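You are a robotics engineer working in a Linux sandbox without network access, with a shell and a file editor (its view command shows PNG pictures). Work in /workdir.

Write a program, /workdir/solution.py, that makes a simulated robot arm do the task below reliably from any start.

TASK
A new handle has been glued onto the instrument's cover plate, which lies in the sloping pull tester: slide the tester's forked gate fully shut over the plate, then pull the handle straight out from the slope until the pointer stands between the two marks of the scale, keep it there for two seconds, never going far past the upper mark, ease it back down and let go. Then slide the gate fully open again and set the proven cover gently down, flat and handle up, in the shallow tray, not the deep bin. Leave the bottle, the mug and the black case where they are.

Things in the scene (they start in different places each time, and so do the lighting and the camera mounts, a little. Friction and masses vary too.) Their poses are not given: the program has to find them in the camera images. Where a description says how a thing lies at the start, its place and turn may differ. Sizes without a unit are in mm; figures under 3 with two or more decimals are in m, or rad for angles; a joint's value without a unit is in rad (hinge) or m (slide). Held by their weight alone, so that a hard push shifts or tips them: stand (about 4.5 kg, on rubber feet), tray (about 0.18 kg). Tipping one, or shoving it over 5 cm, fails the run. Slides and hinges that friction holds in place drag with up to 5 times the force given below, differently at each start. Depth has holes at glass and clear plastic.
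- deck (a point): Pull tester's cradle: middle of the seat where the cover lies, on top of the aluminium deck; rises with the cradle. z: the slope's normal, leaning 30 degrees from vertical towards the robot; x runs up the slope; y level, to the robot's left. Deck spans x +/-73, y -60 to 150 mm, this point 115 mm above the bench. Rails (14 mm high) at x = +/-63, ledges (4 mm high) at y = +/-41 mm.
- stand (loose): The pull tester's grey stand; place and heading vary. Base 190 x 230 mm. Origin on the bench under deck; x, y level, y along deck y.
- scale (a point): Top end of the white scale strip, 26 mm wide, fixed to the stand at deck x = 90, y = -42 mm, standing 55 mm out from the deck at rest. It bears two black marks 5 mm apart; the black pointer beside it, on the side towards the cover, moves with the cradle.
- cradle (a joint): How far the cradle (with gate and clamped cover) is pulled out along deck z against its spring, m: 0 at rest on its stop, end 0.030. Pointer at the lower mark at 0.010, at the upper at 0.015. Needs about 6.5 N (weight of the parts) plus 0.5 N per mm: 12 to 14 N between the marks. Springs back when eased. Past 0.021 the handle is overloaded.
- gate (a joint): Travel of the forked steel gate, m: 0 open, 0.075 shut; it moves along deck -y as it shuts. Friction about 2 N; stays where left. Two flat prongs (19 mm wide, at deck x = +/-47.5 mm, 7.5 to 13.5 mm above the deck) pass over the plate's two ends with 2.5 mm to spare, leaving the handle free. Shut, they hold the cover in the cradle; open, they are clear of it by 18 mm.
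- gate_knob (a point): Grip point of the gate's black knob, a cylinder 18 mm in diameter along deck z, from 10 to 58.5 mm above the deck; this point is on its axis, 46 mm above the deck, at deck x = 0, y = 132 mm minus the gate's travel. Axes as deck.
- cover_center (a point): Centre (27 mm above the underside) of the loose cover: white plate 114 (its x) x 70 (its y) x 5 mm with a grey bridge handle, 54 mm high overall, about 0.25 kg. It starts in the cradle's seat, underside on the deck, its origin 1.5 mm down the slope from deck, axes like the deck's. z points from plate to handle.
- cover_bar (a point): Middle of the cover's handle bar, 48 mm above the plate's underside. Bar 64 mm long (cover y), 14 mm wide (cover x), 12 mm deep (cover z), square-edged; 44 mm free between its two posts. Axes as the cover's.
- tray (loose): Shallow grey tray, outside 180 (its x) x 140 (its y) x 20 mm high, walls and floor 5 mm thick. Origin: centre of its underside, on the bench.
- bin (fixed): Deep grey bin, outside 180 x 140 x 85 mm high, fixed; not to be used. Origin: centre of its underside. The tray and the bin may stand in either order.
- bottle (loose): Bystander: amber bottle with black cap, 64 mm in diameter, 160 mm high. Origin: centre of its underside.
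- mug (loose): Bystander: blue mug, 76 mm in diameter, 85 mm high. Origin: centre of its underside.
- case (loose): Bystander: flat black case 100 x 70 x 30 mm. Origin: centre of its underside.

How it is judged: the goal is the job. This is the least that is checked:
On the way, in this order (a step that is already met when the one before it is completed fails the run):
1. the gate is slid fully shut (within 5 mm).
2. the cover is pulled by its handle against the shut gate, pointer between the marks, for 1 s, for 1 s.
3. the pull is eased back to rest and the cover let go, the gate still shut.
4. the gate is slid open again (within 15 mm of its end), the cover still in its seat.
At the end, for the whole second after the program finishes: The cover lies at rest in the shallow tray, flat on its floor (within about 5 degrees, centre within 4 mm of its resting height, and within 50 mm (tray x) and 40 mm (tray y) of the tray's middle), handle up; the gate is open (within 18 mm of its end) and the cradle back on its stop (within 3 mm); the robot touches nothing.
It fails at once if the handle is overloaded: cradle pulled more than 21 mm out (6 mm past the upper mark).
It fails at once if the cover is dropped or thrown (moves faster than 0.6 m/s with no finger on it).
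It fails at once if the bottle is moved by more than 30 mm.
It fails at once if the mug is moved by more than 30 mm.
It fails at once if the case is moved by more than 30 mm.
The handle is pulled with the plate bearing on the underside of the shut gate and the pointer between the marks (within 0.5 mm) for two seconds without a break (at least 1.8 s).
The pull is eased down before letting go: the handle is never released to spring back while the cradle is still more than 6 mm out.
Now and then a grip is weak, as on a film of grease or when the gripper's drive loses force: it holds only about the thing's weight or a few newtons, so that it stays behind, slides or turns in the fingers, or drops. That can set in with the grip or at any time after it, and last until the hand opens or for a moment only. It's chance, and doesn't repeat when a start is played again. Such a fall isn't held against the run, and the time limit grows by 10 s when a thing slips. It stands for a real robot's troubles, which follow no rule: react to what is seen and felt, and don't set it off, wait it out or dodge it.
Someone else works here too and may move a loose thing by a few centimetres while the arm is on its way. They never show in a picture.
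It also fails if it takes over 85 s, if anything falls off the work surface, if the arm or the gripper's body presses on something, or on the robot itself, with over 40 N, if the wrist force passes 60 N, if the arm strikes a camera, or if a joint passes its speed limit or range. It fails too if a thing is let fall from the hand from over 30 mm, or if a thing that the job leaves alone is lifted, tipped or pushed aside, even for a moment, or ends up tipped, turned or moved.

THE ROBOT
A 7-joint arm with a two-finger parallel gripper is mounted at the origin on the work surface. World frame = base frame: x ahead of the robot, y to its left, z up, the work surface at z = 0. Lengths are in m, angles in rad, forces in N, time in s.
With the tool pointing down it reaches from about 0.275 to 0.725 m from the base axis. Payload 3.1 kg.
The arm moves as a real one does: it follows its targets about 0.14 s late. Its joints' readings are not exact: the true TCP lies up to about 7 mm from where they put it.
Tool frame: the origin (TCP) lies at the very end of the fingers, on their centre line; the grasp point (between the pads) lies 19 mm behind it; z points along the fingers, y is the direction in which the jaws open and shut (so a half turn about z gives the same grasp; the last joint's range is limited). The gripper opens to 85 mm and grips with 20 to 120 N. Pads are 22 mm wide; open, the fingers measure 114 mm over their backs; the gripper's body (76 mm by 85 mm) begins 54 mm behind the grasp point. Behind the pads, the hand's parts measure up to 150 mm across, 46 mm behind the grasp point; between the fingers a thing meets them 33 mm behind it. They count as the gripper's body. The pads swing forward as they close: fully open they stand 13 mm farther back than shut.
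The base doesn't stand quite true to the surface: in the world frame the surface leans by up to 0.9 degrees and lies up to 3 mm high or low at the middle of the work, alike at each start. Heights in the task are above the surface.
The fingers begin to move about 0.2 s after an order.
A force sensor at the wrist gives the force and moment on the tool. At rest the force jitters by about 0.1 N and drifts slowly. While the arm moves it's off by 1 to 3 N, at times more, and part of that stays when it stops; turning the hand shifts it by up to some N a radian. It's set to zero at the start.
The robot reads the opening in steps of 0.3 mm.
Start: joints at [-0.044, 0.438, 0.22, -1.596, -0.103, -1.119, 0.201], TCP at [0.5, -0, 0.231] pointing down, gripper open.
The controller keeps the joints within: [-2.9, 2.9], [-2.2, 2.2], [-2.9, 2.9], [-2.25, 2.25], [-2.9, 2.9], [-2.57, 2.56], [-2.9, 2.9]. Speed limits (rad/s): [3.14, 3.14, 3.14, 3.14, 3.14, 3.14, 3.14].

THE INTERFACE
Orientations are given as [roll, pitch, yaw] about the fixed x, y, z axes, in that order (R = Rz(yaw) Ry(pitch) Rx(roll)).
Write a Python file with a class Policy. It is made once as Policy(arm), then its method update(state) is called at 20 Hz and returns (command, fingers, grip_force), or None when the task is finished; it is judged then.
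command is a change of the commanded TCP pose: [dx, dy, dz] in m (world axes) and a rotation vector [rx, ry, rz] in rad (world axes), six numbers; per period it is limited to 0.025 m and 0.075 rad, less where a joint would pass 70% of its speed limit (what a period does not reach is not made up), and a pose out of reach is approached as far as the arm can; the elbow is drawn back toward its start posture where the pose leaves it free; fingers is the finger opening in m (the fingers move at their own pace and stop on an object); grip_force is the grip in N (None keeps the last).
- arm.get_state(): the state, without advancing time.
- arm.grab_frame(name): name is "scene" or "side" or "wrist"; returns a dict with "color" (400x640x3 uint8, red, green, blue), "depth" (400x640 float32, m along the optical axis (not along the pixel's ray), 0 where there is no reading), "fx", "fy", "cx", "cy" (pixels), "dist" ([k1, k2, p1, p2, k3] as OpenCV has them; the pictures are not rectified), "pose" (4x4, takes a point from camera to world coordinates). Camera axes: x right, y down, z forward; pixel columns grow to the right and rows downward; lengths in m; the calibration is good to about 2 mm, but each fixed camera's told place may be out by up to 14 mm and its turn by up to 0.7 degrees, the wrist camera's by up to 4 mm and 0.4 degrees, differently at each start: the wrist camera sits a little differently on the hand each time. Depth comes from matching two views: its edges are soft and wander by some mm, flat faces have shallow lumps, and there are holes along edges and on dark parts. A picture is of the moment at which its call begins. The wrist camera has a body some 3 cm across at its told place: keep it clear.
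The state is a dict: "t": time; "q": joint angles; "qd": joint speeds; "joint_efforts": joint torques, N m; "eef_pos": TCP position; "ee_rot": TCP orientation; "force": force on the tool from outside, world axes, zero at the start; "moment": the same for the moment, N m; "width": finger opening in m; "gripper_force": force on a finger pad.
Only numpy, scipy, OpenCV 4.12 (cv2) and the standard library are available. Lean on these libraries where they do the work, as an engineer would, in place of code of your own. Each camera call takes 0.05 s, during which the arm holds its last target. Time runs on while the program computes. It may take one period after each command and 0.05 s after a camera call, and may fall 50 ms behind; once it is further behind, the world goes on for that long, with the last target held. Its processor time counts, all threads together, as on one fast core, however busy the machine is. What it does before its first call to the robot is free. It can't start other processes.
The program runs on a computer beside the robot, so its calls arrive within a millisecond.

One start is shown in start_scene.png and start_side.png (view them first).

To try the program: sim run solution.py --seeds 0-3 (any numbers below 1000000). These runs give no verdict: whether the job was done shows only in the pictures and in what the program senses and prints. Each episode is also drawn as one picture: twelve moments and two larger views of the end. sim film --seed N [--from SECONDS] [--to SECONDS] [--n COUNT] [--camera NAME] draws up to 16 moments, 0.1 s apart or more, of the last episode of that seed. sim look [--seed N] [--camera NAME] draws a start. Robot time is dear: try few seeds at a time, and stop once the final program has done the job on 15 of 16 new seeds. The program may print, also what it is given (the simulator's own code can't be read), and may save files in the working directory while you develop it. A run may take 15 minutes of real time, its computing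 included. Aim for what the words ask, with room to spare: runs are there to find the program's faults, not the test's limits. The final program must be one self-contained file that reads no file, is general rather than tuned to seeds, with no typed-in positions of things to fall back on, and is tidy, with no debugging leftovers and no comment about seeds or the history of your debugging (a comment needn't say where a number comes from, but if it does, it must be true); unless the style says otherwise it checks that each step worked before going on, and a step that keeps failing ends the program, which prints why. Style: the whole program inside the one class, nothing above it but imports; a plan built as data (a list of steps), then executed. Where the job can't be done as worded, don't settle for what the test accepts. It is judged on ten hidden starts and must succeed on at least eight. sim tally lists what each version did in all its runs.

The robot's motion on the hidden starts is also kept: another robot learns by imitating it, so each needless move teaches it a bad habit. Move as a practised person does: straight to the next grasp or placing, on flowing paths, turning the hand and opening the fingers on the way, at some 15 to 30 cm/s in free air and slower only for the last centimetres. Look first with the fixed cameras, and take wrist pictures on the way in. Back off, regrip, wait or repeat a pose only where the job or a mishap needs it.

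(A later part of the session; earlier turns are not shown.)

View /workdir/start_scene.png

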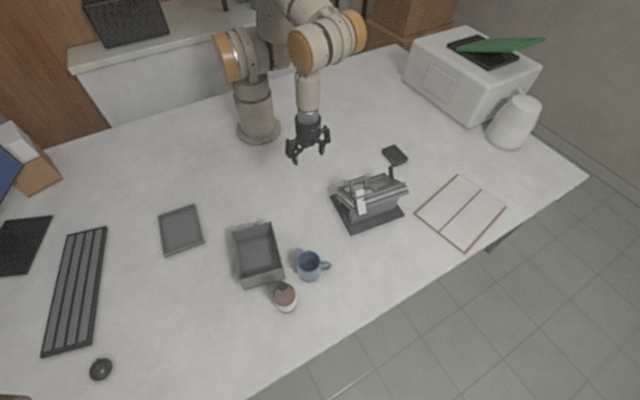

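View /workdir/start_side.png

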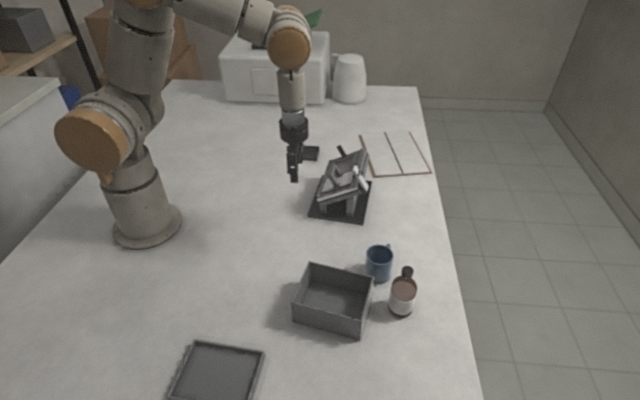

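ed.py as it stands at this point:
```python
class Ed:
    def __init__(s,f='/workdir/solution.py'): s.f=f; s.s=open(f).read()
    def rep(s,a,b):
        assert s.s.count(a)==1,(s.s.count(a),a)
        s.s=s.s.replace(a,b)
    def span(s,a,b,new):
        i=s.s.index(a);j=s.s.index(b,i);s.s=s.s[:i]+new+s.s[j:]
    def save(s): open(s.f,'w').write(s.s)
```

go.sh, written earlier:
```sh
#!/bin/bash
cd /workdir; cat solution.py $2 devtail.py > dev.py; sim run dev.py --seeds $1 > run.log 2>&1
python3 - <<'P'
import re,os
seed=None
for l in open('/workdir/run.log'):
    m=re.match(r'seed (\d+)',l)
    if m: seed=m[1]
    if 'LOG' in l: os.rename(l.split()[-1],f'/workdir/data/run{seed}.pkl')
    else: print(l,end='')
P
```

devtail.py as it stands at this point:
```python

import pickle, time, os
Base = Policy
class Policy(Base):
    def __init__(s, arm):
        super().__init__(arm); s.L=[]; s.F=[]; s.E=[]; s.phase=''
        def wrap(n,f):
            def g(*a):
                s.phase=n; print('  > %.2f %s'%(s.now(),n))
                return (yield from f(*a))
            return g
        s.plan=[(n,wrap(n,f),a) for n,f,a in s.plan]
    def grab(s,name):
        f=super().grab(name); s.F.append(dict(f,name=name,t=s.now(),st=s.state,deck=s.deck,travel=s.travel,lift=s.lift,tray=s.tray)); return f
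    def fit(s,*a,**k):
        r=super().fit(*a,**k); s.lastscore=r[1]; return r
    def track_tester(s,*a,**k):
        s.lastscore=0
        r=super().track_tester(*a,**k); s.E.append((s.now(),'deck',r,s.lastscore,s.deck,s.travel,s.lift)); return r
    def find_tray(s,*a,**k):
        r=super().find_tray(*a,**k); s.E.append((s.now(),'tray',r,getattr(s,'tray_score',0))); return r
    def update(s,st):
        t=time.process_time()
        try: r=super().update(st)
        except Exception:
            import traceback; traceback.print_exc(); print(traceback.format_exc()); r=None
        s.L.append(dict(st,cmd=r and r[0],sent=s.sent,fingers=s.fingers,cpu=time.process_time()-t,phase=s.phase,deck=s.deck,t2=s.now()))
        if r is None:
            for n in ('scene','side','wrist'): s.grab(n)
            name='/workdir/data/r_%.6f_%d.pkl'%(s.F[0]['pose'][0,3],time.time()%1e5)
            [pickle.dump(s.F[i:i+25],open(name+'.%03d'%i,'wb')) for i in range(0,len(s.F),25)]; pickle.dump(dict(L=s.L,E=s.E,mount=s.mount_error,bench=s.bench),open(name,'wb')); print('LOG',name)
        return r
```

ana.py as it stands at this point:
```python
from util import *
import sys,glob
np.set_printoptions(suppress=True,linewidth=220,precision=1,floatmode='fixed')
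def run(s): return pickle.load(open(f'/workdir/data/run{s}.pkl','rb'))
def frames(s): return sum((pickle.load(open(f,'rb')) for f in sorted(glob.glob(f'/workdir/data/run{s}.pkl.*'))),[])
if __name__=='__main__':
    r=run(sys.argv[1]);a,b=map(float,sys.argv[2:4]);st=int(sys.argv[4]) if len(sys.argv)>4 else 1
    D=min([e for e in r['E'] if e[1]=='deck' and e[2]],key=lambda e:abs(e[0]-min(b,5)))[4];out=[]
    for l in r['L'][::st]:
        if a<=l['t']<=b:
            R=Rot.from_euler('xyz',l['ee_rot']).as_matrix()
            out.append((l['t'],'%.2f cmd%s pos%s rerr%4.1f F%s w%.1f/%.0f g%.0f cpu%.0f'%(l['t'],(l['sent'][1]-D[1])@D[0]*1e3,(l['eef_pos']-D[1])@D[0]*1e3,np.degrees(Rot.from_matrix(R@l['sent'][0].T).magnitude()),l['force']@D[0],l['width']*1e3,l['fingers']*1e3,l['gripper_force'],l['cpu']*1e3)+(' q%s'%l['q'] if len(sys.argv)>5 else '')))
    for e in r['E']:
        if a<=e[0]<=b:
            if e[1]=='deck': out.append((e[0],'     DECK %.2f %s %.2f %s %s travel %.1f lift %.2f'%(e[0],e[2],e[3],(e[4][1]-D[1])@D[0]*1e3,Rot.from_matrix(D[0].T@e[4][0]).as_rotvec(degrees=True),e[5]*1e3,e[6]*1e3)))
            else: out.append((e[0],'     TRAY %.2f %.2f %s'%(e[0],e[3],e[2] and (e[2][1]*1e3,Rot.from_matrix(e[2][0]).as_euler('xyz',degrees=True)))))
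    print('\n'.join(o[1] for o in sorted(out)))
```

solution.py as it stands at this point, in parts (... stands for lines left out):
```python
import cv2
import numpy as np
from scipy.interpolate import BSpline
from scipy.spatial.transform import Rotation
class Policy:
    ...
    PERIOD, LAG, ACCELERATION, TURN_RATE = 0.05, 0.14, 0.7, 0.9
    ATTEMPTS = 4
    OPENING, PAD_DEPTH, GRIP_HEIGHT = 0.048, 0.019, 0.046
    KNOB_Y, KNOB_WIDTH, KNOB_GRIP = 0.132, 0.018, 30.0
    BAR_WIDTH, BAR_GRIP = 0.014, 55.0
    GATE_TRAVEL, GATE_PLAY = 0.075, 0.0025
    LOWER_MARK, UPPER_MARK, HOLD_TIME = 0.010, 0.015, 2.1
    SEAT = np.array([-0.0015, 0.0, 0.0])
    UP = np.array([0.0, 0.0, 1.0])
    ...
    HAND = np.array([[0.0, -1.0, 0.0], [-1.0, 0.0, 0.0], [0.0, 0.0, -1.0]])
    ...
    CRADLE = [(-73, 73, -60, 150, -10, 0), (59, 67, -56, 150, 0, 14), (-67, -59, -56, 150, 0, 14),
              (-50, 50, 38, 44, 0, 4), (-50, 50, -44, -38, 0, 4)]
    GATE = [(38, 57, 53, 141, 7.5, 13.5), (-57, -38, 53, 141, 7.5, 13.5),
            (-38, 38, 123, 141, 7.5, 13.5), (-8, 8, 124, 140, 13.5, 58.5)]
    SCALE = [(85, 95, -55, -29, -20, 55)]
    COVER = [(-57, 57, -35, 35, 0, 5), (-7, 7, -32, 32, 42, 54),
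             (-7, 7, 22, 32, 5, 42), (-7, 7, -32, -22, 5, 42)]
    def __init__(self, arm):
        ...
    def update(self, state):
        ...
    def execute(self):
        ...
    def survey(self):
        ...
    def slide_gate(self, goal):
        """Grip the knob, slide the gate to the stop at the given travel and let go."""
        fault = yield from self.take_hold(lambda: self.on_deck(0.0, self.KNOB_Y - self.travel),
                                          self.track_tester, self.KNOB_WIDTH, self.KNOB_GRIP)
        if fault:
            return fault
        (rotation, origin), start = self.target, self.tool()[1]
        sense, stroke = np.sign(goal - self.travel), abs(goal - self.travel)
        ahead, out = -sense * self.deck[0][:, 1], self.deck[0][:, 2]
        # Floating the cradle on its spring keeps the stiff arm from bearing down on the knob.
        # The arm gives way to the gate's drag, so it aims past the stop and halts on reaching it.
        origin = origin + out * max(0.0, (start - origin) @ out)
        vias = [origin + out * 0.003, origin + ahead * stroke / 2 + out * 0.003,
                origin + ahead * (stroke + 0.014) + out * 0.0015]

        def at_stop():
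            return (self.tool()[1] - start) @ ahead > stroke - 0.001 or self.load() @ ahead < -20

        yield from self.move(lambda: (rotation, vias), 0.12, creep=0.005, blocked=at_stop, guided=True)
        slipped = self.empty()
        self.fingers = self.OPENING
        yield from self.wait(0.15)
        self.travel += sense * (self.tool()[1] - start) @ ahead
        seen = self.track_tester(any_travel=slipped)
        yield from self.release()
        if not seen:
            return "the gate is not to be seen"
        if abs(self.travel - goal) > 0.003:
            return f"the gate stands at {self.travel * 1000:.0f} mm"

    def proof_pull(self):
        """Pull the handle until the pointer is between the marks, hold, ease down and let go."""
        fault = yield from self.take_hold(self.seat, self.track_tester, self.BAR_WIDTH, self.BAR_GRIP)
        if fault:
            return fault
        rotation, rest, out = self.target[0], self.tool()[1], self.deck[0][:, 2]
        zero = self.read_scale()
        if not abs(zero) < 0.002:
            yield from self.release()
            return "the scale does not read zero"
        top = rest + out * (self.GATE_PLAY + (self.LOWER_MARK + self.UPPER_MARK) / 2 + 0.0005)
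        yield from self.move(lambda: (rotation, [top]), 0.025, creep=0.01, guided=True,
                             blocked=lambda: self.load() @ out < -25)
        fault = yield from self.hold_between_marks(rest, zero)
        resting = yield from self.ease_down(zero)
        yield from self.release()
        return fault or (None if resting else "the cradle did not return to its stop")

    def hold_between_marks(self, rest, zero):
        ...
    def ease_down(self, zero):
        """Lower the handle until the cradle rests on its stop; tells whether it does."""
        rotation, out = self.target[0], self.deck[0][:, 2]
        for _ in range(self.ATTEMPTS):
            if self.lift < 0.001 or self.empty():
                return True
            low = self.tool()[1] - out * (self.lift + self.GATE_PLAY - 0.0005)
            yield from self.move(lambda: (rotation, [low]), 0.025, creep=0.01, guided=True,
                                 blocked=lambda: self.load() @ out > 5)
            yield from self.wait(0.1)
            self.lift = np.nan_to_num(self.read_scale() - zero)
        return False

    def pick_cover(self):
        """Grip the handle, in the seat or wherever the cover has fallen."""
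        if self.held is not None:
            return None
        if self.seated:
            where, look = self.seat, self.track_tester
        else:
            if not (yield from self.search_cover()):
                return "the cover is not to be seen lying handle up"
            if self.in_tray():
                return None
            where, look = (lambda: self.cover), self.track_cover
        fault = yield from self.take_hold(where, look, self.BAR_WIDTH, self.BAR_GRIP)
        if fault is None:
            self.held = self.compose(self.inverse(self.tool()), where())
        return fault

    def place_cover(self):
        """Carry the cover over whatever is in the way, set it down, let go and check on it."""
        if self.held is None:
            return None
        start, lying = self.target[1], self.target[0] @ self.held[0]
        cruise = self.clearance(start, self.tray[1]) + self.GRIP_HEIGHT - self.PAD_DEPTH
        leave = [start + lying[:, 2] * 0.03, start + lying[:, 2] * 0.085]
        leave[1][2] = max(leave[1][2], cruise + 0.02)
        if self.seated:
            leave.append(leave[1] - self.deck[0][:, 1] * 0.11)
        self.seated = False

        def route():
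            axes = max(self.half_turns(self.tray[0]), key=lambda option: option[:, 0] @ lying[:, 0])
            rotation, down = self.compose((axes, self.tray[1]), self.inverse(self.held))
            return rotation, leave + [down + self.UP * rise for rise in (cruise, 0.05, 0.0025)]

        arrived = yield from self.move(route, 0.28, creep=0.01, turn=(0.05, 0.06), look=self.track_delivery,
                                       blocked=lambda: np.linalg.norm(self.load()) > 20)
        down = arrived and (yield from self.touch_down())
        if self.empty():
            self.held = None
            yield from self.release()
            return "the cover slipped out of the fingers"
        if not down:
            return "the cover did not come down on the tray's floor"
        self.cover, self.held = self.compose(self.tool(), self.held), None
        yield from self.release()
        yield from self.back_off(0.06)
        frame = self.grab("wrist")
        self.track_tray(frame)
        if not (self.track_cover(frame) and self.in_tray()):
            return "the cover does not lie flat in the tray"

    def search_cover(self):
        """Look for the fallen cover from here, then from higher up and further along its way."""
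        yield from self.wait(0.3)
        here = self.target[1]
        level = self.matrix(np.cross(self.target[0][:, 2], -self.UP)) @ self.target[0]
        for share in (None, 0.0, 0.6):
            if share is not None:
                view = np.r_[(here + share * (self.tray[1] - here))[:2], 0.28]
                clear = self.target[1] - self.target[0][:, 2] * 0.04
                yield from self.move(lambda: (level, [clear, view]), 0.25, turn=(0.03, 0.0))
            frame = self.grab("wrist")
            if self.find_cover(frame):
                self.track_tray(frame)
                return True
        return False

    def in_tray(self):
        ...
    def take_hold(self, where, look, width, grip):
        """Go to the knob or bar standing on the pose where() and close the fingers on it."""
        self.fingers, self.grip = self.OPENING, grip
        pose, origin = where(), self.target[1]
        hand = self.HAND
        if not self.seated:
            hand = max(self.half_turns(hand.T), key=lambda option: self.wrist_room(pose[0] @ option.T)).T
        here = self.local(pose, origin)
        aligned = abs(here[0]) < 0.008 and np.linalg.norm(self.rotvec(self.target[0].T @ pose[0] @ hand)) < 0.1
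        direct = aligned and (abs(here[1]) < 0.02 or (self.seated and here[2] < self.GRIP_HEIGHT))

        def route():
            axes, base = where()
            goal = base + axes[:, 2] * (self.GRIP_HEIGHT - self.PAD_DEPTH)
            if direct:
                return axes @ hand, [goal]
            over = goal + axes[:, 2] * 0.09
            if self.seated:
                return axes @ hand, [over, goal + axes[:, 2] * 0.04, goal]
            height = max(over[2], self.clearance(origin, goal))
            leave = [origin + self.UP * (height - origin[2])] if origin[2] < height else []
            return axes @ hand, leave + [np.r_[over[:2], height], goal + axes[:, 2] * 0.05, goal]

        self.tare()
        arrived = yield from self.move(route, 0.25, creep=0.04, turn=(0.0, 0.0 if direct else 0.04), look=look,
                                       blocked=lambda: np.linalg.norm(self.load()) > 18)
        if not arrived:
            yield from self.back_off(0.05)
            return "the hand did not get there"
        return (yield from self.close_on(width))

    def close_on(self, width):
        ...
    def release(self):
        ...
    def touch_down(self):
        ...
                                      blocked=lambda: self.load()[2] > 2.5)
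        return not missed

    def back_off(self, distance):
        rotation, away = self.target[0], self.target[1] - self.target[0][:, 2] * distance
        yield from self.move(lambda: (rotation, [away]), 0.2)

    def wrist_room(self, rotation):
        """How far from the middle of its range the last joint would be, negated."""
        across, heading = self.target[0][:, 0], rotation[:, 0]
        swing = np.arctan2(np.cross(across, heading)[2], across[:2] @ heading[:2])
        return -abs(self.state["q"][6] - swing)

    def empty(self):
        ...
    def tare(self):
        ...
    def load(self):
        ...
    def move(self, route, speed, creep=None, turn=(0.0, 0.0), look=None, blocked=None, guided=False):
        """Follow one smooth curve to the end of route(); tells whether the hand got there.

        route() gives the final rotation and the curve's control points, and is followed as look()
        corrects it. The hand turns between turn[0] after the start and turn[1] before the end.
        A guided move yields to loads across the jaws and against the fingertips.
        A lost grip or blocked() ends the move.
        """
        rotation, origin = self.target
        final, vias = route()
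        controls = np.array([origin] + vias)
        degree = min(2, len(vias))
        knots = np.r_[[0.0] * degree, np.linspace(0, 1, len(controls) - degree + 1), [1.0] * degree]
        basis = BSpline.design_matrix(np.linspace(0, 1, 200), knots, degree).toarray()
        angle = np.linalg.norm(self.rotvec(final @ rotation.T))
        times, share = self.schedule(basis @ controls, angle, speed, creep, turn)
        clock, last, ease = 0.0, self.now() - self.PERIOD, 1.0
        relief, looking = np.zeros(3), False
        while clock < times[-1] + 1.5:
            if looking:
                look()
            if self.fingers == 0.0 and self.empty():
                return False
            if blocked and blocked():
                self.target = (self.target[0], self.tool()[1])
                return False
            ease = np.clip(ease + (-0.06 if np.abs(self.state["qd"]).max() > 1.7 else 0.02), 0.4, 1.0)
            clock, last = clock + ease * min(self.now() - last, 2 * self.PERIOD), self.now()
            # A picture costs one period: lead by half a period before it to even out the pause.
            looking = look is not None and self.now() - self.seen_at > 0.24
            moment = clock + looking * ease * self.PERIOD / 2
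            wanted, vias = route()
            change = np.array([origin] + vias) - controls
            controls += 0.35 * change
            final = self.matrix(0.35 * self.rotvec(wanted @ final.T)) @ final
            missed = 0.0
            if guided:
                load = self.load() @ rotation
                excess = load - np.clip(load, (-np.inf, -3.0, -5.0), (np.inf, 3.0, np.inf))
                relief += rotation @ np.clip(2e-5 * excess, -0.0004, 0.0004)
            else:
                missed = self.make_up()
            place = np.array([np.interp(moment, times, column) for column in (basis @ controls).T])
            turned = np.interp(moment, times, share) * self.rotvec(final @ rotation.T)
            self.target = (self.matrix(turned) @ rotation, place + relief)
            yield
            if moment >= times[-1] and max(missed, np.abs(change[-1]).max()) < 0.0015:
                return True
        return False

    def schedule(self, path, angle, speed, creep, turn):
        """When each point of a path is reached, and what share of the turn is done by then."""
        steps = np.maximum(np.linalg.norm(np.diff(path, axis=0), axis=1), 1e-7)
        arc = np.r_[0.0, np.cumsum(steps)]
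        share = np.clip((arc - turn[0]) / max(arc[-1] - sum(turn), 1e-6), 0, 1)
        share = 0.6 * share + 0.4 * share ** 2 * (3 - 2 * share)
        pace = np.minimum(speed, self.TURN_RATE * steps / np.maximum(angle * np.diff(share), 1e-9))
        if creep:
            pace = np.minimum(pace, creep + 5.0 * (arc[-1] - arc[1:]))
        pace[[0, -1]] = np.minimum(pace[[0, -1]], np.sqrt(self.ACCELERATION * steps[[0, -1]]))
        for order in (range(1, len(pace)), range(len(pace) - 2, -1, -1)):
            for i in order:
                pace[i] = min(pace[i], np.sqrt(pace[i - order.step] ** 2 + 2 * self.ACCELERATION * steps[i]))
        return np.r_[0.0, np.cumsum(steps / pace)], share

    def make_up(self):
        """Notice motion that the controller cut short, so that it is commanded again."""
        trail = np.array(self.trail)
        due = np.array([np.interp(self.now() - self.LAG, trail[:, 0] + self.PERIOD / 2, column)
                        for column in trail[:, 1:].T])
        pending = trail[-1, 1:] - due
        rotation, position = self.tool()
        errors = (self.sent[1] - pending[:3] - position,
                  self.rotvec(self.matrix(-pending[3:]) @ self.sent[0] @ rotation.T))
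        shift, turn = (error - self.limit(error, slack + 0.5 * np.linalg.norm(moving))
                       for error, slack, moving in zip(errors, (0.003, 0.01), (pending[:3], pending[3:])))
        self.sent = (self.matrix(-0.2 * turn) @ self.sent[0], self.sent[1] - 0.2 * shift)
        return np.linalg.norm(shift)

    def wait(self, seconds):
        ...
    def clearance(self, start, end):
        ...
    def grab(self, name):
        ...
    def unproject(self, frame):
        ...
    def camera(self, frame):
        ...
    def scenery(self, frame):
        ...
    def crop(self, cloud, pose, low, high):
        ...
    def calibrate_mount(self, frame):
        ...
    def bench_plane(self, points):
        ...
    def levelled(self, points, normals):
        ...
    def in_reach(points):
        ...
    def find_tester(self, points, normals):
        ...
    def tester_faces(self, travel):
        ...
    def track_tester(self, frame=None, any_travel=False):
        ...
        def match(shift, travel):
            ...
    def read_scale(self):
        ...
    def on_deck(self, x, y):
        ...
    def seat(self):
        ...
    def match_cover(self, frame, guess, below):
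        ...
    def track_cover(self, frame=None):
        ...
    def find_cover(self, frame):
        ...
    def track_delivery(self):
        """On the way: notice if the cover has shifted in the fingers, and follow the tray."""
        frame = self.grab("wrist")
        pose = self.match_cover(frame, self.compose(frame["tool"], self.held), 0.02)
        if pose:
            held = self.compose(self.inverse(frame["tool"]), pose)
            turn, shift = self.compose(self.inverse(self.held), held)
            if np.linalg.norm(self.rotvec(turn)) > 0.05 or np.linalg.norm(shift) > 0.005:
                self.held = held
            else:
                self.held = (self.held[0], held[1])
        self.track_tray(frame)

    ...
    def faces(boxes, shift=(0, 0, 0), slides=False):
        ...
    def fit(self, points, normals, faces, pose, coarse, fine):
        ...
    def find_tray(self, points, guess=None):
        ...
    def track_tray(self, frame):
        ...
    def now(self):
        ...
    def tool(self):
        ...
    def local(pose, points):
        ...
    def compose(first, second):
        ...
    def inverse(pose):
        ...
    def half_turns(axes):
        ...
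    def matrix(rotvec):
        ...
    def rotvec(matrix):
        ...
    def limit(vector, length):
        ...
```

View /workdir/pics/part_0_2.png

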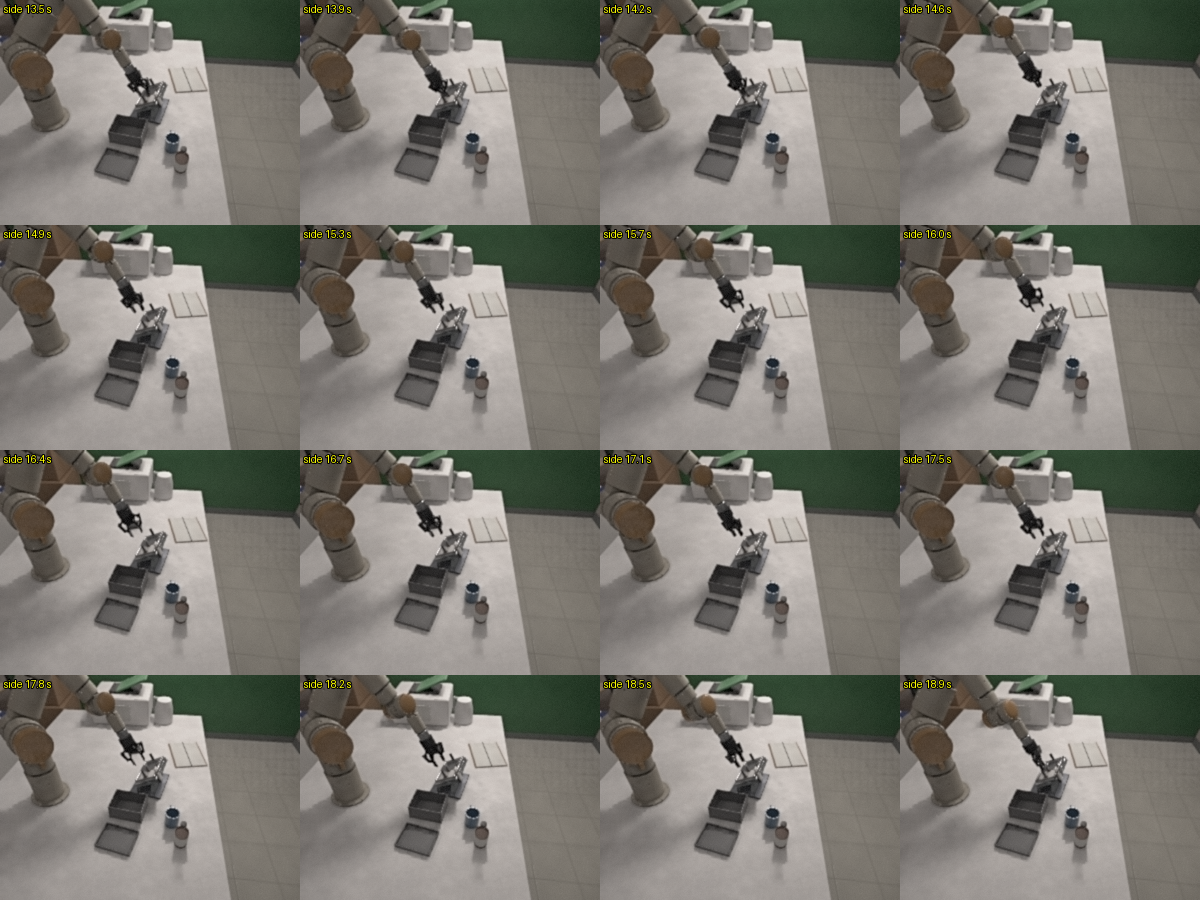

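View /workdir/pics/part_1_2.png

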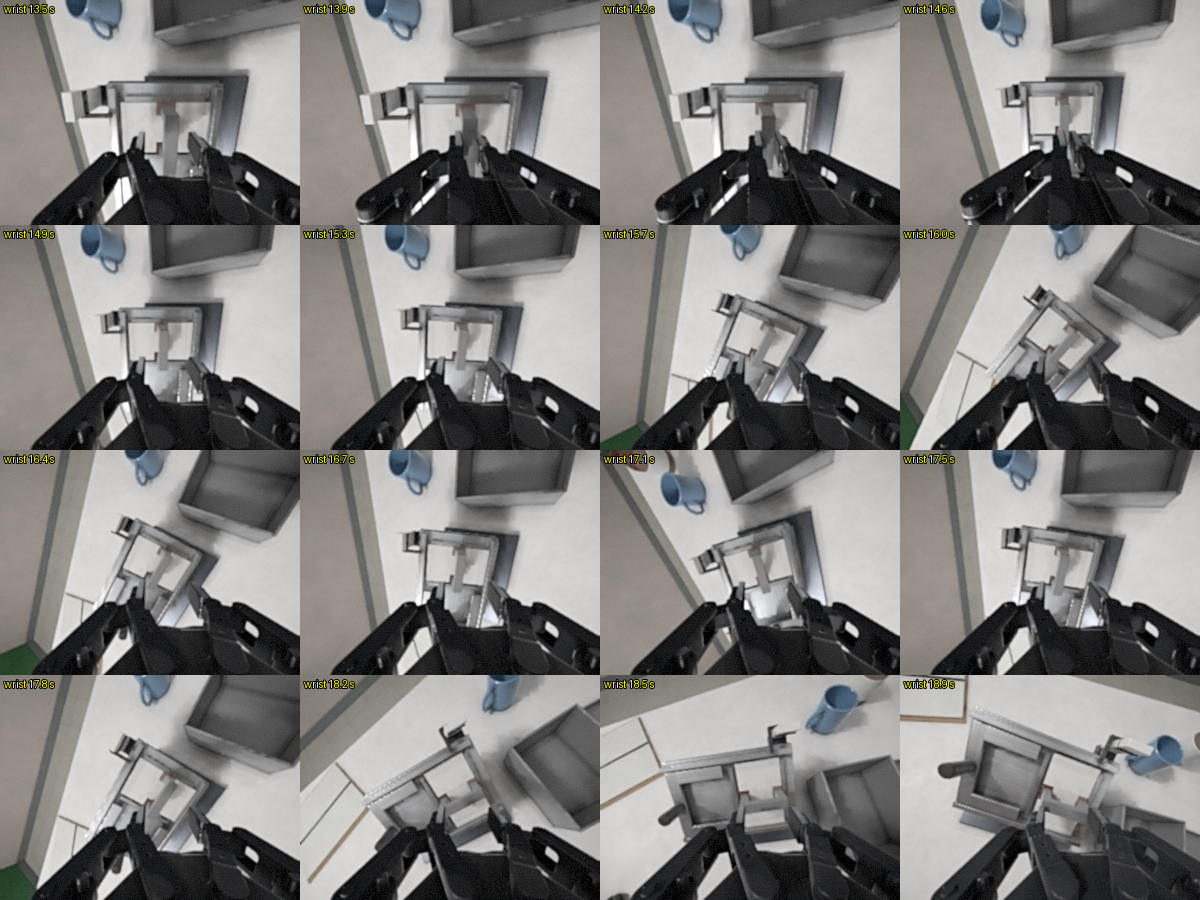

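```bash
cd /workdir; python3 - <<'E'
from ed import Ed
e=Ed()
e.rep("0.12, creep=0.005, blocked=at_stop","0.12, creep=(0.025, 0.013), blocked=at_stop")
e.s=e.s.replace("0.025, creep=0.01,","0.025, creep=(0.01, 0.0),")
e.rep("0.28, creep=0.01, turn=(0.05, 0.06), look=self.track_delivery,\n                                       blocked","0.28, creep=(0.01, 0.0), turn=(0.05, 0.06),\n                                       look=self.track_delivery, blocked")
e.rep("0.25, creep=0.04, turn=(0.0, 0.0 if direct else 0.04), look=look,\n                                       blocked","0.25, creep=(0.04, 0.0), turn=(0.0, 0.0 if direct else 0.04),\n                                       look=look, blocked")
e.rep("creep + 5.0 * (arc[-1] - arc[1:])","creep[0] + 5.0 * np.maximum(arc[-1] - arc[1:] - creep[1], 0.0)")
e.rep("""before the end.
""","""before the end,
        and slows to the speed creep[0] for the last creep[1] of the way.
""")
e.rep(" / 2 + 0.0005)\n        yield from self.move"," / 2)\n        yield from self.move")
e.rep("if self.lift < 0.001 or","if self.lift < 0.0015 or")
e.rep("(self.lift + self.GATE_PLAY - 0.0005)","(self.lift + self.GATE_PLAY)")
e.rep("            yield from self.wait(0.1)\n            self.lift","            yield from self.wait(0.15)\n            self.lift")
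e.span("        if self.seated:\n            where, look","        fault = yield from self.take_hold(where",'''        if not self.seated:
            if not (yield from self.search_cover()):
                return "the cover is not to be seen lying handle up"
            if self.in_tray():
                return None
            turn, shift = self.compose(self.inverse(self.seat()), self.cover)
            self.seated = np.linalg.norm(shift) < 0.004 and turn[2, 2] > 0.998
        where, look = (self.seat, self.track_tester) if self.seated else (lambda: self.cover, self.track_cover)
''')
e.rep('''        if self.seated:
            leave.append(leave[1] - self.deck[0][:, 1] * 0.11)
''','''        beside = self.local(self.deck, start)[1]
        if beside > -0.08:
            leave.append(leave[1] - self.deck[0][:, 1] * (beside + 0.11))
''')
e.span("        hand = self.HAND\n","        here = self.local",'''        hand = self.HAND
        if not self.seated:
            hand = min(self.half_turns(hand.T), key=lambda option: self.turn_cost(pose[0] @ option.T)).T
''')
e.span("    def wrist_room","    def empty",'''    def turn_cost(self, rotation):
        """How far the hand must swing to take a rotation, more if the last joint would run out."""
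        across, heading = self.target[0][:, 0], rotation[:, 0]
        swing = np.arctan2(np.cross(across, heading)[2], across[:2] @ heading[:2])
        return abs(swing) + np.pi * (abs(swing) > 0.3 and abs(self.state["q"][6] - swing) > 2.6)

''')
e.span("            held = self.compose(self.inverse(frame","        self.track_tray(frame)\n\n    # ----",'''            # Between flat pads the cover can only slide along them and turn about the jaws' axis.
            turn, shift = self.compose(self.inverse(self.compose(frame["tool"], self.held)), pose)
            tilt = self.rotvec(turn)[0]
            self.held = self.compose(self.held, (self.matrix((tilt * (abs(tilt) > 0.03), 0, 0)), shift * (0, 1, 1)))
''')
e.rep('''            ease = np.clip(ease + (-0.06 if np.abs(self.state["qd"]).max() > 1.7 else 0.02), 0.4, 1.0)
''','''            missed = 0.0 if guided else self.make_up()
            strained = missed > 0.003 or np.abs(self.state["qd"]).max() > 1.7
            ease = np.clip(ease + (-0.06 if strained else 0.02), 0.3, 1.0)
''')
e.rep("            missed = 0.0\n","");e.rep("            else:\n                missed = self.make_up()\n","")
e.rep("return np.linalg.norm(shift)\n","return np.linalg.norm(shift) + 0.1 * np.linalg.norm(turn)\n")
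e.save()
E
cat > devtail.py <<'E'

import pickle, time, os
Base = Policy
class Policy(Base):
    def __init__(s, arm):
        super().__init__(arm); s.phase=''; s.nf=0
        s.name='/workdir/data/r_'+os.urandom(6).hex(); s.out=open(s.name,'wb'); print('LOG',s.name,flush=True)
        def wrap(n,f):
            def g(*a):
                s.phase=n; s.log('T',round(s.now(),1))
                return (yield from f(*a))
            return g
        s.plan=[(n,wrap(n,f),a,b) for n,f,a,b in s.plan]
    def log(s,k,v): pickle.dump((k,v),s.out); s.out.flush()
    def grab(s,name):
        f=super().grab(name); s.nf+=1
        pickle.dump([dict(f,t=s.now(),st=s.state,deck=s.deck,travel=s.travel,tray=s.tray,held=s.held,mount=s.mount_error,bench=s.bench)],open(s.name+'.%03d'%s.nf,'wb')); return f
    def fit(s,*a,**k):
        r=super().fit(*a,**k); s.lastscore=max(getattr(s,'lastscore',0),r[1]); return r
    def track_tester(s,*a,**k):
        s.lastscore=0
        r=super().track_tester(*a,**k); s.log('E',(s.now(),'deck',r,s.lastscore,s.deck,s.travel,s.lift)); return r
    def track_tray(s,*a):
        o=s.tray; super().track_tray(*a); s.log('E',(s.now(),'tray',s.tray,s.tray is not o))
    def read_scale(s):
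        r=super().read_scale(); s.log('E',(s.now(),'scale',round(float(r*1e3),1))); return r
    def match_cover(s,f,g,b):
        s.lastscore=0;r=super().match_cover(f,g,b); d=r and s.compose(s.inverse(g),r)
        s.log('E',(s.now(),'cover',round(float(s.lastscore),2),d and (d[1]*1e3,np.degrees(s.rotvec(d[0]))))); return r
    def update(s,st):
        t=time.process_time()
        r=super().update(st)
        s.log('L',dict(st,cmd=r and r[0],sent=s.sent,fingers=s.fingers,cpu=time.process_time()-t,phase=s.phase,deck=s.deck,t2=s.now()))
        if r is None and s.cover is not None:
            d=s.compose(s.inverse(s.tray),s.cover); print('  in tray',(d[1]*1e3).round(1),np.degrees(s.rotvec(d[0])).round(1))
        return r
E
python3 - <<'E'
from ed import Ed
e=Ed('ana.py')
e.span("def run(s)","def frames",'''def run(s):
    r=dict(L=[],E=[],T=[]);f=open(f'/workdir/data/run{s}.pkl','rb')
    try:
        while 1: k,v=pickle.load(f);r[k].append(v)
    except EOFError: return r
def summary(s):
    r=run(s);L=r['L'];E=r['E'];q=np.array([l['q'] for l in L]);sc=[e[2] for e in E if e[1]=='scale']
    D=[e for e in E if e[1]=='deck'];d=D[0][4]
    print('      steps',r['T'],'q4min %.2f q7max %.2f'%(q[:,3].min(),q[:,6].max()),'stand',(d[1][:2]*1e3).round(),'%.0f deg'%np.degrees(np.arctan2(d[0][1,0],d[0][0,0])),'scale',sc)
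    print('      Fmax',[round(float(max(np.linalg.norm(l['force']) for l in L if l['phase']==p))) for p in dict.fromkeys(l['phase'] for l in L)][1:],'travel',[round(float(e[5])*1e3) for e in D],'minscore %.2f'%min(e[3] for e in D))
''');e.save()
e=Ed('go.sh')
e.rep("import re,os,glob","import re,os,glob,ana")
e.rep("    else: print(l,end='')","        ana.summary(seed)\n    elif 'drawn' not in l and 'printed' not in l: print(l.replace('peaks (forces smoothed over 0.04 s; joint_speed as a share of its limit): ',''),end='')")
e.save()
E
time ./go.sh 0-3
```

```text
seed 0: ran (19.66 s, 0.16 s of it while the program computed)
  {'wrist_N': 25.27, 'joint_speed': 0.49}
      steps [0.0, 0.4, 4.6, 10.2, 12.8, 14.2] q4min -1.92 q7max 2.47 stand [601.0  39.0] -14 deg scale [0.5, 12.6, 12.6, 13.1, 13.1, 13.2, 13.5, 13.3, 13.5, 0.3]
      Fmax [26, 14, 13, 11, 8] travel [10, 9, 9, 10, 9, 9, 9, 10, 74, 75, 75, 74, 74, -1, -1, -1] minscore 0.94
    Done: handle proven, gate open, cover in the tray.
      in tray [ 0.6 -3.1 -0.2] [ 0.2 -0.6 -0.2]
seed 1: ran (19.07 s, 0.17 s of it while the program computed)
  {'wrist_N': 36.14, 'joint_speed': 0.63}
      steps [0.0, 0.4, 4.6, 10.2, 12.6, 14.0] q4min -2.23 q7max 2.27 stand [474.0 144.0] 12 deg scale [0.6, 12.7, 12.7, 12.7, 12.5, 13.1, 12.9, 12.8, 12.8, 1.0]
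      Fmax [37, 20, 19, 15, 33] travel [3, 3, 3, 3, 2, 3, 2, 2, 75, 75, 75, 74, 75, -2, 0, -1] minscore 0.90
    Done: handle proven, gate open, cover in the tray.
      in tray [ 2.6 -5.9  0. ] [ 0.1 -0.4  0.6]
seed 2: ran (20.07 s, 0.17 s of it while the program computed)
  {'wrist_N': 18.66, 'joint_speed': 0.51}; upsets: ['tray was moved 19 mm at 16.2 s']
      steps [0.0, 0.4, 4.9, 10.4, 13.1, 14.5] q4min -1.98 q7max 2.64 stand [569.0 107.0] -13 deg scale [1.0, 12.9, 13.1, 13.2, 13.2, 13.6, 13.7, 13.6, 14.0, 0.8]
      Fmax [19, 13, 15, 4, 12] travel [2, 2, 2, 2, 1, 1, 1, 2, 75, 76, 75, 75, 75, -1, -1, 0] minscore 0.91
    Done: handle proven, gate open, cover in the tray.
      in tray [3.7 0.  0.3] [ 0.5  0.  -0.5]
seed 3: ran (19.96 s, 0.16 s of it while the program computed)
  {'wrist_N': 24.03, 'joint_speed': 0.47}; upsets: ['tray was moved 25 mm at 15.5 s']
      steps [0.0, 0.4, 4.6, 10.2, 12.6, 14.0] q4min -2.02 q7max 1.98 stand [582.0  33.0] 2 deg scale [0.4, 12.8, 12.8, 12.9, 12.9, 13.4, 13.1, 13.2, 13.6, 1.2]
      Fmax [26, 14, 16, 10, 9] travel [0, 0, 0, -1, -1, 0, 0, 75, 75, 75, 74, 74, -1, -2, -1] minscore 0.95
    Done: handle proven, gate open, cover in the tray.
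      in tray [2.2 0.2 0.1] [ 0.3 -0.7 -0.1]
4 run

real	2m11.227s
user	0m1.495s
sys	0m0.198s
```

```bash
cd /workdir; python3 ana.py 1 2.7 4.7 2| cut -c1-100; python3 ana.py 1 13.9 15 2 q| cut -c1-140;  python3 ana.py 1 16 17.2 1| cut -c1-120
cat > plot.py <<'E'
from ana import *
o=[]
for s in sys.argv[1:]:
    L=run(s)['L'];t=np.array([l['t'] for l in L]);p=np.array([l['eef_pos'] for l in L]);v=np.linalg.norm(np.diff(p,axis=0),axis=1)/np.diff(t)
    im=np.full((300,1600,3),255,np.uint8);k=1590/max(20,t[-1])
    for g in range(0,300,100): cv2.line(im,(0,290-g*9//10),(1600,290-g*9//10),(220,220,220))
    for g in range(int(t[-1])+1): cv2.line(im,(int(g*k),0),(int(g*k),300),(235,235,235))
    for tt,y,c in((t[1:],v*900,(255,0,0)),(t,np.array([np.linalg.norm(l['force']) for l in L])*4.5,(0,0,255)),(t,np.array([abs(l['qd']).max() for l in L])*90,(0,160,0)),(t,np.array([l['width'] for l in L])*900,(0,0,0))):
        cv2.polylines(im,[np.c_[tt*k,290-y].astype(np.int32)],False,c)
    o.append(im)
cv2.imwrite('pics/a.png',np.vstack(o))
E
python3 plot.py 0 1 3
```

View /workdir/pics/a.png

```text
     DECK 2.72 True 0.99 [-1.4  0.1  0.6] [-0.2 -0.2 -0.4] travel 2.2 lift 0.00
2.77 cmd[ -0.8 130.1  27.1] pos[  0.2 125.1  31.1] rerr 0.7 F[-0.6  0.4  0.0] w48.0/0 g0 cpu0
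2.87 cmd[ -0.8 130.1  27.1] pos[  0.0 124.1  28.3] rerr 0.6 F[-0.4  0.7 -0.2] w48.0/0 g0 cpu0
2.97 cmd[ -0.8 130.1  27.1] pos[  0.3 123.9  27.7] rerr 0.5 F[-0.8  0.3  0.4] w48.0/0 g0 cpu0
3.07 cmd[ -0.8 130.1  27.1] pos[  0.9 124.4  27.5] rerr 0.5 F[-0.7  0.2  0.4] w34.8/0 g0 cpu0
3.17 cmd[ -0.8 130.1  27.1] pos[  1.0 124.7  27.3] rerr 0.5 F[-6.5  3.8  5.0] w19.7/0 g5 cpu0
3.27 cmd[ -0.9 129.7  28.2] pos[ -0.1 124.6  27.3] rerr 0.5 F[-6.5  3.8 13.4] w16.9/0 g32 cpu2
3.37 cmd[ -1.0 122.7  30.3] pos[ -0.1 124.7  27.3] rerr 0.6 F[-5.4  3.2 13.0] w16.9/0 g32 cpu0
3.47 cmd[ -1.2 110.8  31.1] pos[ -0.0 124.6  27.2] rerr 0.8 F[-7.1  9.6 16.7] w16.9/0 g32 cpu2
3.57 cmd[-1.4 98.8 31.1] pos[ -0.2 119.0  27.7] rerr 1.0 F[-5.8 10.1 -7.0] w16.9/0 g30 cpu0
3.67 cmd[-1.6 86.8 30.9] pos[ -0.3 107.2  28.4] rerr 0.8 F[-4.5 10.0 -7.7] w16.9/0 g30 cpu0
3.77 cmd[-1.7 74.8 30.7] pos[-0.4 94.5 28.5] rerr 0.7 F[-3.2 10.2 -8.2] w16.9/0 g30 cpu2
3.87 cmd[-1.7 65.7 30.5] pos[-0.5 82.2 28.3] rerr 0.7 F[-4.2  9.6 -7.8] w16.9/0 g30 cpu2
3.97 cmd[-1.8 60.3 30.3] pos[-0.6 70.4 28.2] rerr 0.6 F[-4.3  9.3 -8.6] w16.9/0 g30 cpu1
4.07 cmd[-1.8 56.9 30.3] pos[-0.6 61.5 28.1] rerr 0.7 F[-3.0  9.6 -7.3] w16.9/0 g30 cpu0
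4.17 cmd[-1.9 54.4 30.2] pos[-0.6 56.1 28.0] rerr 0.8 F[-4.3  9.1 -4.0] w16.9/0 g30 cpu0
4.27 cmd[-0.6 52.8 27.9] pos[-0.6 52.8 27.9] rerr 0.8 F[-5.3 12.1 -0.7] w16.9/48 g31 cpu0
4.37 cmd[-0.6 52.8 27.9] pos[-0.5 52.6 27.6] rerr 0.9 F[-8.0 20.3 17.3] w16.9/48 g32 cpu0
     DECK 4.47 True 0.96 [-0.4  0.3  0.1] [-0.0 -0.0 -0.0] travel 75.1 lift 0.00
4.52 cmd[-0.6 52.8 27.9] pos[-1.3 47.2 26.5] rerr 0.8 F[ 0.1 -0.7 -0.2] w22.8/48 g0 cpu0
4.62 cmd[-0.7 49.0 27.9] pos[-0.4 46.4 26.6] rerr 0.7 F[0.8 1.7 0.4] w37.9/48 g0 cpu0
13.97 cmd[-2.0 -3.6 27.1] pos[-2.0 -5.9 27.1] rerr 0.6 F[-1.0  3.8 14.9] w12.9/0 g56 cpu0 q[ 0.6  0.5 -0.2 -2.2  0.3  0.1  1.6]
14.07 cmd[-2.0 -3.6 37.2] pos[-2.0 -5.8 27.2] rerr 0.5 F[-1.6  2.1  4.0] w12.9/0 g54 cpu70 q[ 0.6  0.5 -0.2 -2.2  0.3  0.1  1.6]
     14.12 ('cover', 0.95, (array([ 0.1, -0.4,  0.0]), array([ 0.1, -0.1,  0.2])))
     TRAY 14.12 0.00 (array([582.5, -67.5,  -0.9]), array([0.6, 0.4, 0.0]))
14.22 cmd[-2.1 -3.6 52.6] pos[-1.8 -6.3 29.5] rerr 0.4 F[-0.7  2.0 -4.3] w12.9/0 g53 cpu0 q[ 0.6  0.5 -0.2 -2.2  0.3  0.1  1.6]
14.32 cmd[-2.2 -3.6 74.9] pos[-2.5 -8.6 39.8] rerr 0.4 F[-0.1 -0.3 -3.4] w12.9/0 g54 cpu2 q[ 0.7  0.5 -0.2 -2.2  0.3  0.0  1.6]
14.42 cmd[ -2.3 -22.7 107.4] pos[-4.3 -9.5 56.9] rerr 2.5 F[-2.0  0.3 -4.4] w12.9/0 g54 cpu103 q[ 0.7  0.4 -0.3 -2.2  0.3 -0.0  1.6]
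     14.47 ('cover', 0.99, (array([1.8, 0.3, 0.1]), array([0.1, 0.0, 0.8])))
     TRAY 14.47 1.00 (array([572.0, -69.0,  -1.8]), array([0.6, 0.4, 0.0]))
14.57 cmd[ -2.2 -50.2 111.9] pos[ -5.1 -12.3  91.7] rerr 3.9 F[-1.1  3.9 -2.2] w12.9/0 g54 cpu0 q[ 0.8  0.4 -0.4 -2.2  0.2 -0.1  1.6]
14.67 cmd[ -1.2 -78.0 110.3] pos[ -5.3 -27.7 106.4] rerr 4.9 F[-1.1  2.7 -1.0] w12.9/0 g54 cpu0 q[ 0.8  0.3 -0.4 -2.2  0.2 -0.2  1.6]
14.77 cmd[   5.6 -116.3   96.5] pos[ -4.4 -54.7 111.9] rerr 7.0 F[-2.2  1.3 -2.7] w12.9/0 g54 cpu110 q[ 0.6  0.3 -0.4 -2.1  0.2 -0.3  1.5]
     14.82 ('cover', 0.99, (array([-1.8, -0.3, -0.1]), array([ 0.1, -0.0,  2.2])))
     TRAY 14.82 1.00 (array([573.5, -67.5,  -2.0]), array([0.6, 0.3, 2.0]))
14.92 cmd[  12.6 -138.4   82.2] pos[  2.8 -96.5 108.4] rerr 6.1 F[-2.1  2.1 -0.9] w12.9/0 g54 cpu0 q[ 0.4  0.3 -0.3 -2.0  0.2 -0.5  1.4]
16.02 cmd[   6.7 -225.5  -89.9] pos[  11.5 -226.0  -80.1] rerr 0.5 F[-1.6  0.1 -2.2] w12.9/0 g54 cpu0
16.07 cmd[   6.2 -225.6  -90.9] pos[  10.6 -227.0  -83.3] rerr 0.4 F[-2.8 -0.3 -3.2] w12.9/0 g54 cpu1
16.12 cmd[   5.6 -225.7  -92.1] pos[   9.5 -227.7  -85.7] rerr 0.4 F[-2.6 -0.5 -3.1] w12.9/0 g54 cpu2
16.17 cmd[   5.6 -226.5  -93.0] pos[   8.5 -228.1  -87.6] rerr 0.4 F[-1.8  0.8 -2.5] w12.9/0 g54 cpu105
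     16.22 ('cover', 0.88, (array([2.1, 0.3, 0.1]), array([ 0.2, -0.0,  0.4])))
     TRAY 16.22 1.00 (array([576.5, -67.5,  -0.8]), array([0.6, 0.3, 2.0]))
16.27 cmd[   5.5 -227.1  -93.5] pos[   6.9 -228.6  -90.3] rerr 0.4 F[-1.9  0.9 -2.9] w12.9/0 g54 cpu0
16.32 cmd[   5.4 -227.4  -94.1] pos[   6.4 -228.7  -91.1] rerr 0.4 F[-1.8  0.8 -2.6] w12.9/0 g54 cpu2
16.37 cmd[   5.3 -227.6  -94.5] pos[   6.4 -229.0  -91.8] rerr 0.4 F[-2.1  0.3 -2.4] w12.9/0 g54 cpu0
16.42 cmd[   5.1 -227.6  -94.8] pos[   6.5 -229.7  -92.6] rerr 0.4 F[-1.9  0.2 -2.6] w12.9/0 g54 cpu1
16.47 cmd[   4.9 -227.6  -95.2] pos[   6.3 -230.2  -93.3] rerr 0.4 F[-1.9  0.1 -2.8] w12.9/0 g54 cpu0
16.52 cmd[   4.7 -227.6  -95.5] pos[   6.1 -230.5  -93.8] rerr 0.4 F[-2.3  0.1 -2.4] w12.9/0 g54 cpu0
16.57 cmd[   4.5 -227.6  -95.9] pos[   5.7 -230.6  -94.3] rerr 0.4 F[-2.2  0.2 -2.4] w12.9/0 g54 cpu0
16.62 cmd[   4.3 -227.6  -96.2] pos[   5.2 -230.6  -94.9] rerr 0.4 F[-1.4  0.4 -2.4] w12.9/0 g54 cpu1
16.67 cmd[   4.1 -227.6  -96.6] pos[   4.6 -230.5  -95.4] rerr 0.4 F[-2.0  0.1 -2.3] w12.9/0 g54 cpu2
16.72 cmd[   3.9 -227.6  -96.9] pos[   4.2 -230.5  -95.9] rerr 0.5 F[-1.6  0.5 -0.7] w12.9/0 g54 cpu0
16.77 cmd[   3.9 -230.6  -96.3] pos[   3.9 -230.6  -96.3] rerr 0.5 F[-0.5  0.7  2.9] w12.9/48 g54 cpu1
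16.82 cmd[   3.9 -230.6  -96.3] pos[   4.0 -230.7  -96.4] rerr 0.5 F[ 3.3  2.9 12.1] w12.9/48 g56 cpu0
16.87 cmd[   3.9 -230.6  -96.3] pos[   4.0 -230.7  -96.4] rerr 0.5 F[ 6.6  5.8 21.7] w12.9/48 g57 cpu0
16.92 cmd[   3.9 -230.6  -96.3] pos[   4.4 -231.5  -96.7] rerr 0.5 F[10.9  7.4 26.4] w12.9/48 g58 cpu0
16.97 cmd[   3.9 -230.6  -96.3] pos[   4.8 -232.5  -96.9] rerr 0.4 F[13.4  7.9 29.7] w12.9/48 g58 cpu0
17.02 cmd[   3.9 -230.6  -96.3] pos[   3.0 -233.1  -97.8] rerr 0.5 F[0.0 0.1 0.4] w18.8/48 g0 cpu0
17.07 cmd[   3.9 -230.6  -96.3] pos[   0.5 -233.0  -98.3] rerr 0.7 F[-2.2  0.3 -0.5] w26.2/48 g0 cpu1
17.12 cmd[   4.5 -230.6  -95.2] pos[   0.9 -233.2  -98.0] rerr 0.6 F[0.2 0.0 0.3] w33.9/48 g0 cpu2
17.17 cmd[   6.0 -230.6  -92.7] pos[   1.1 -233.1  -97.9] rerr 0.6 F[-0.5  0.4  0.3] w41.3/48 g0 cpu2
```

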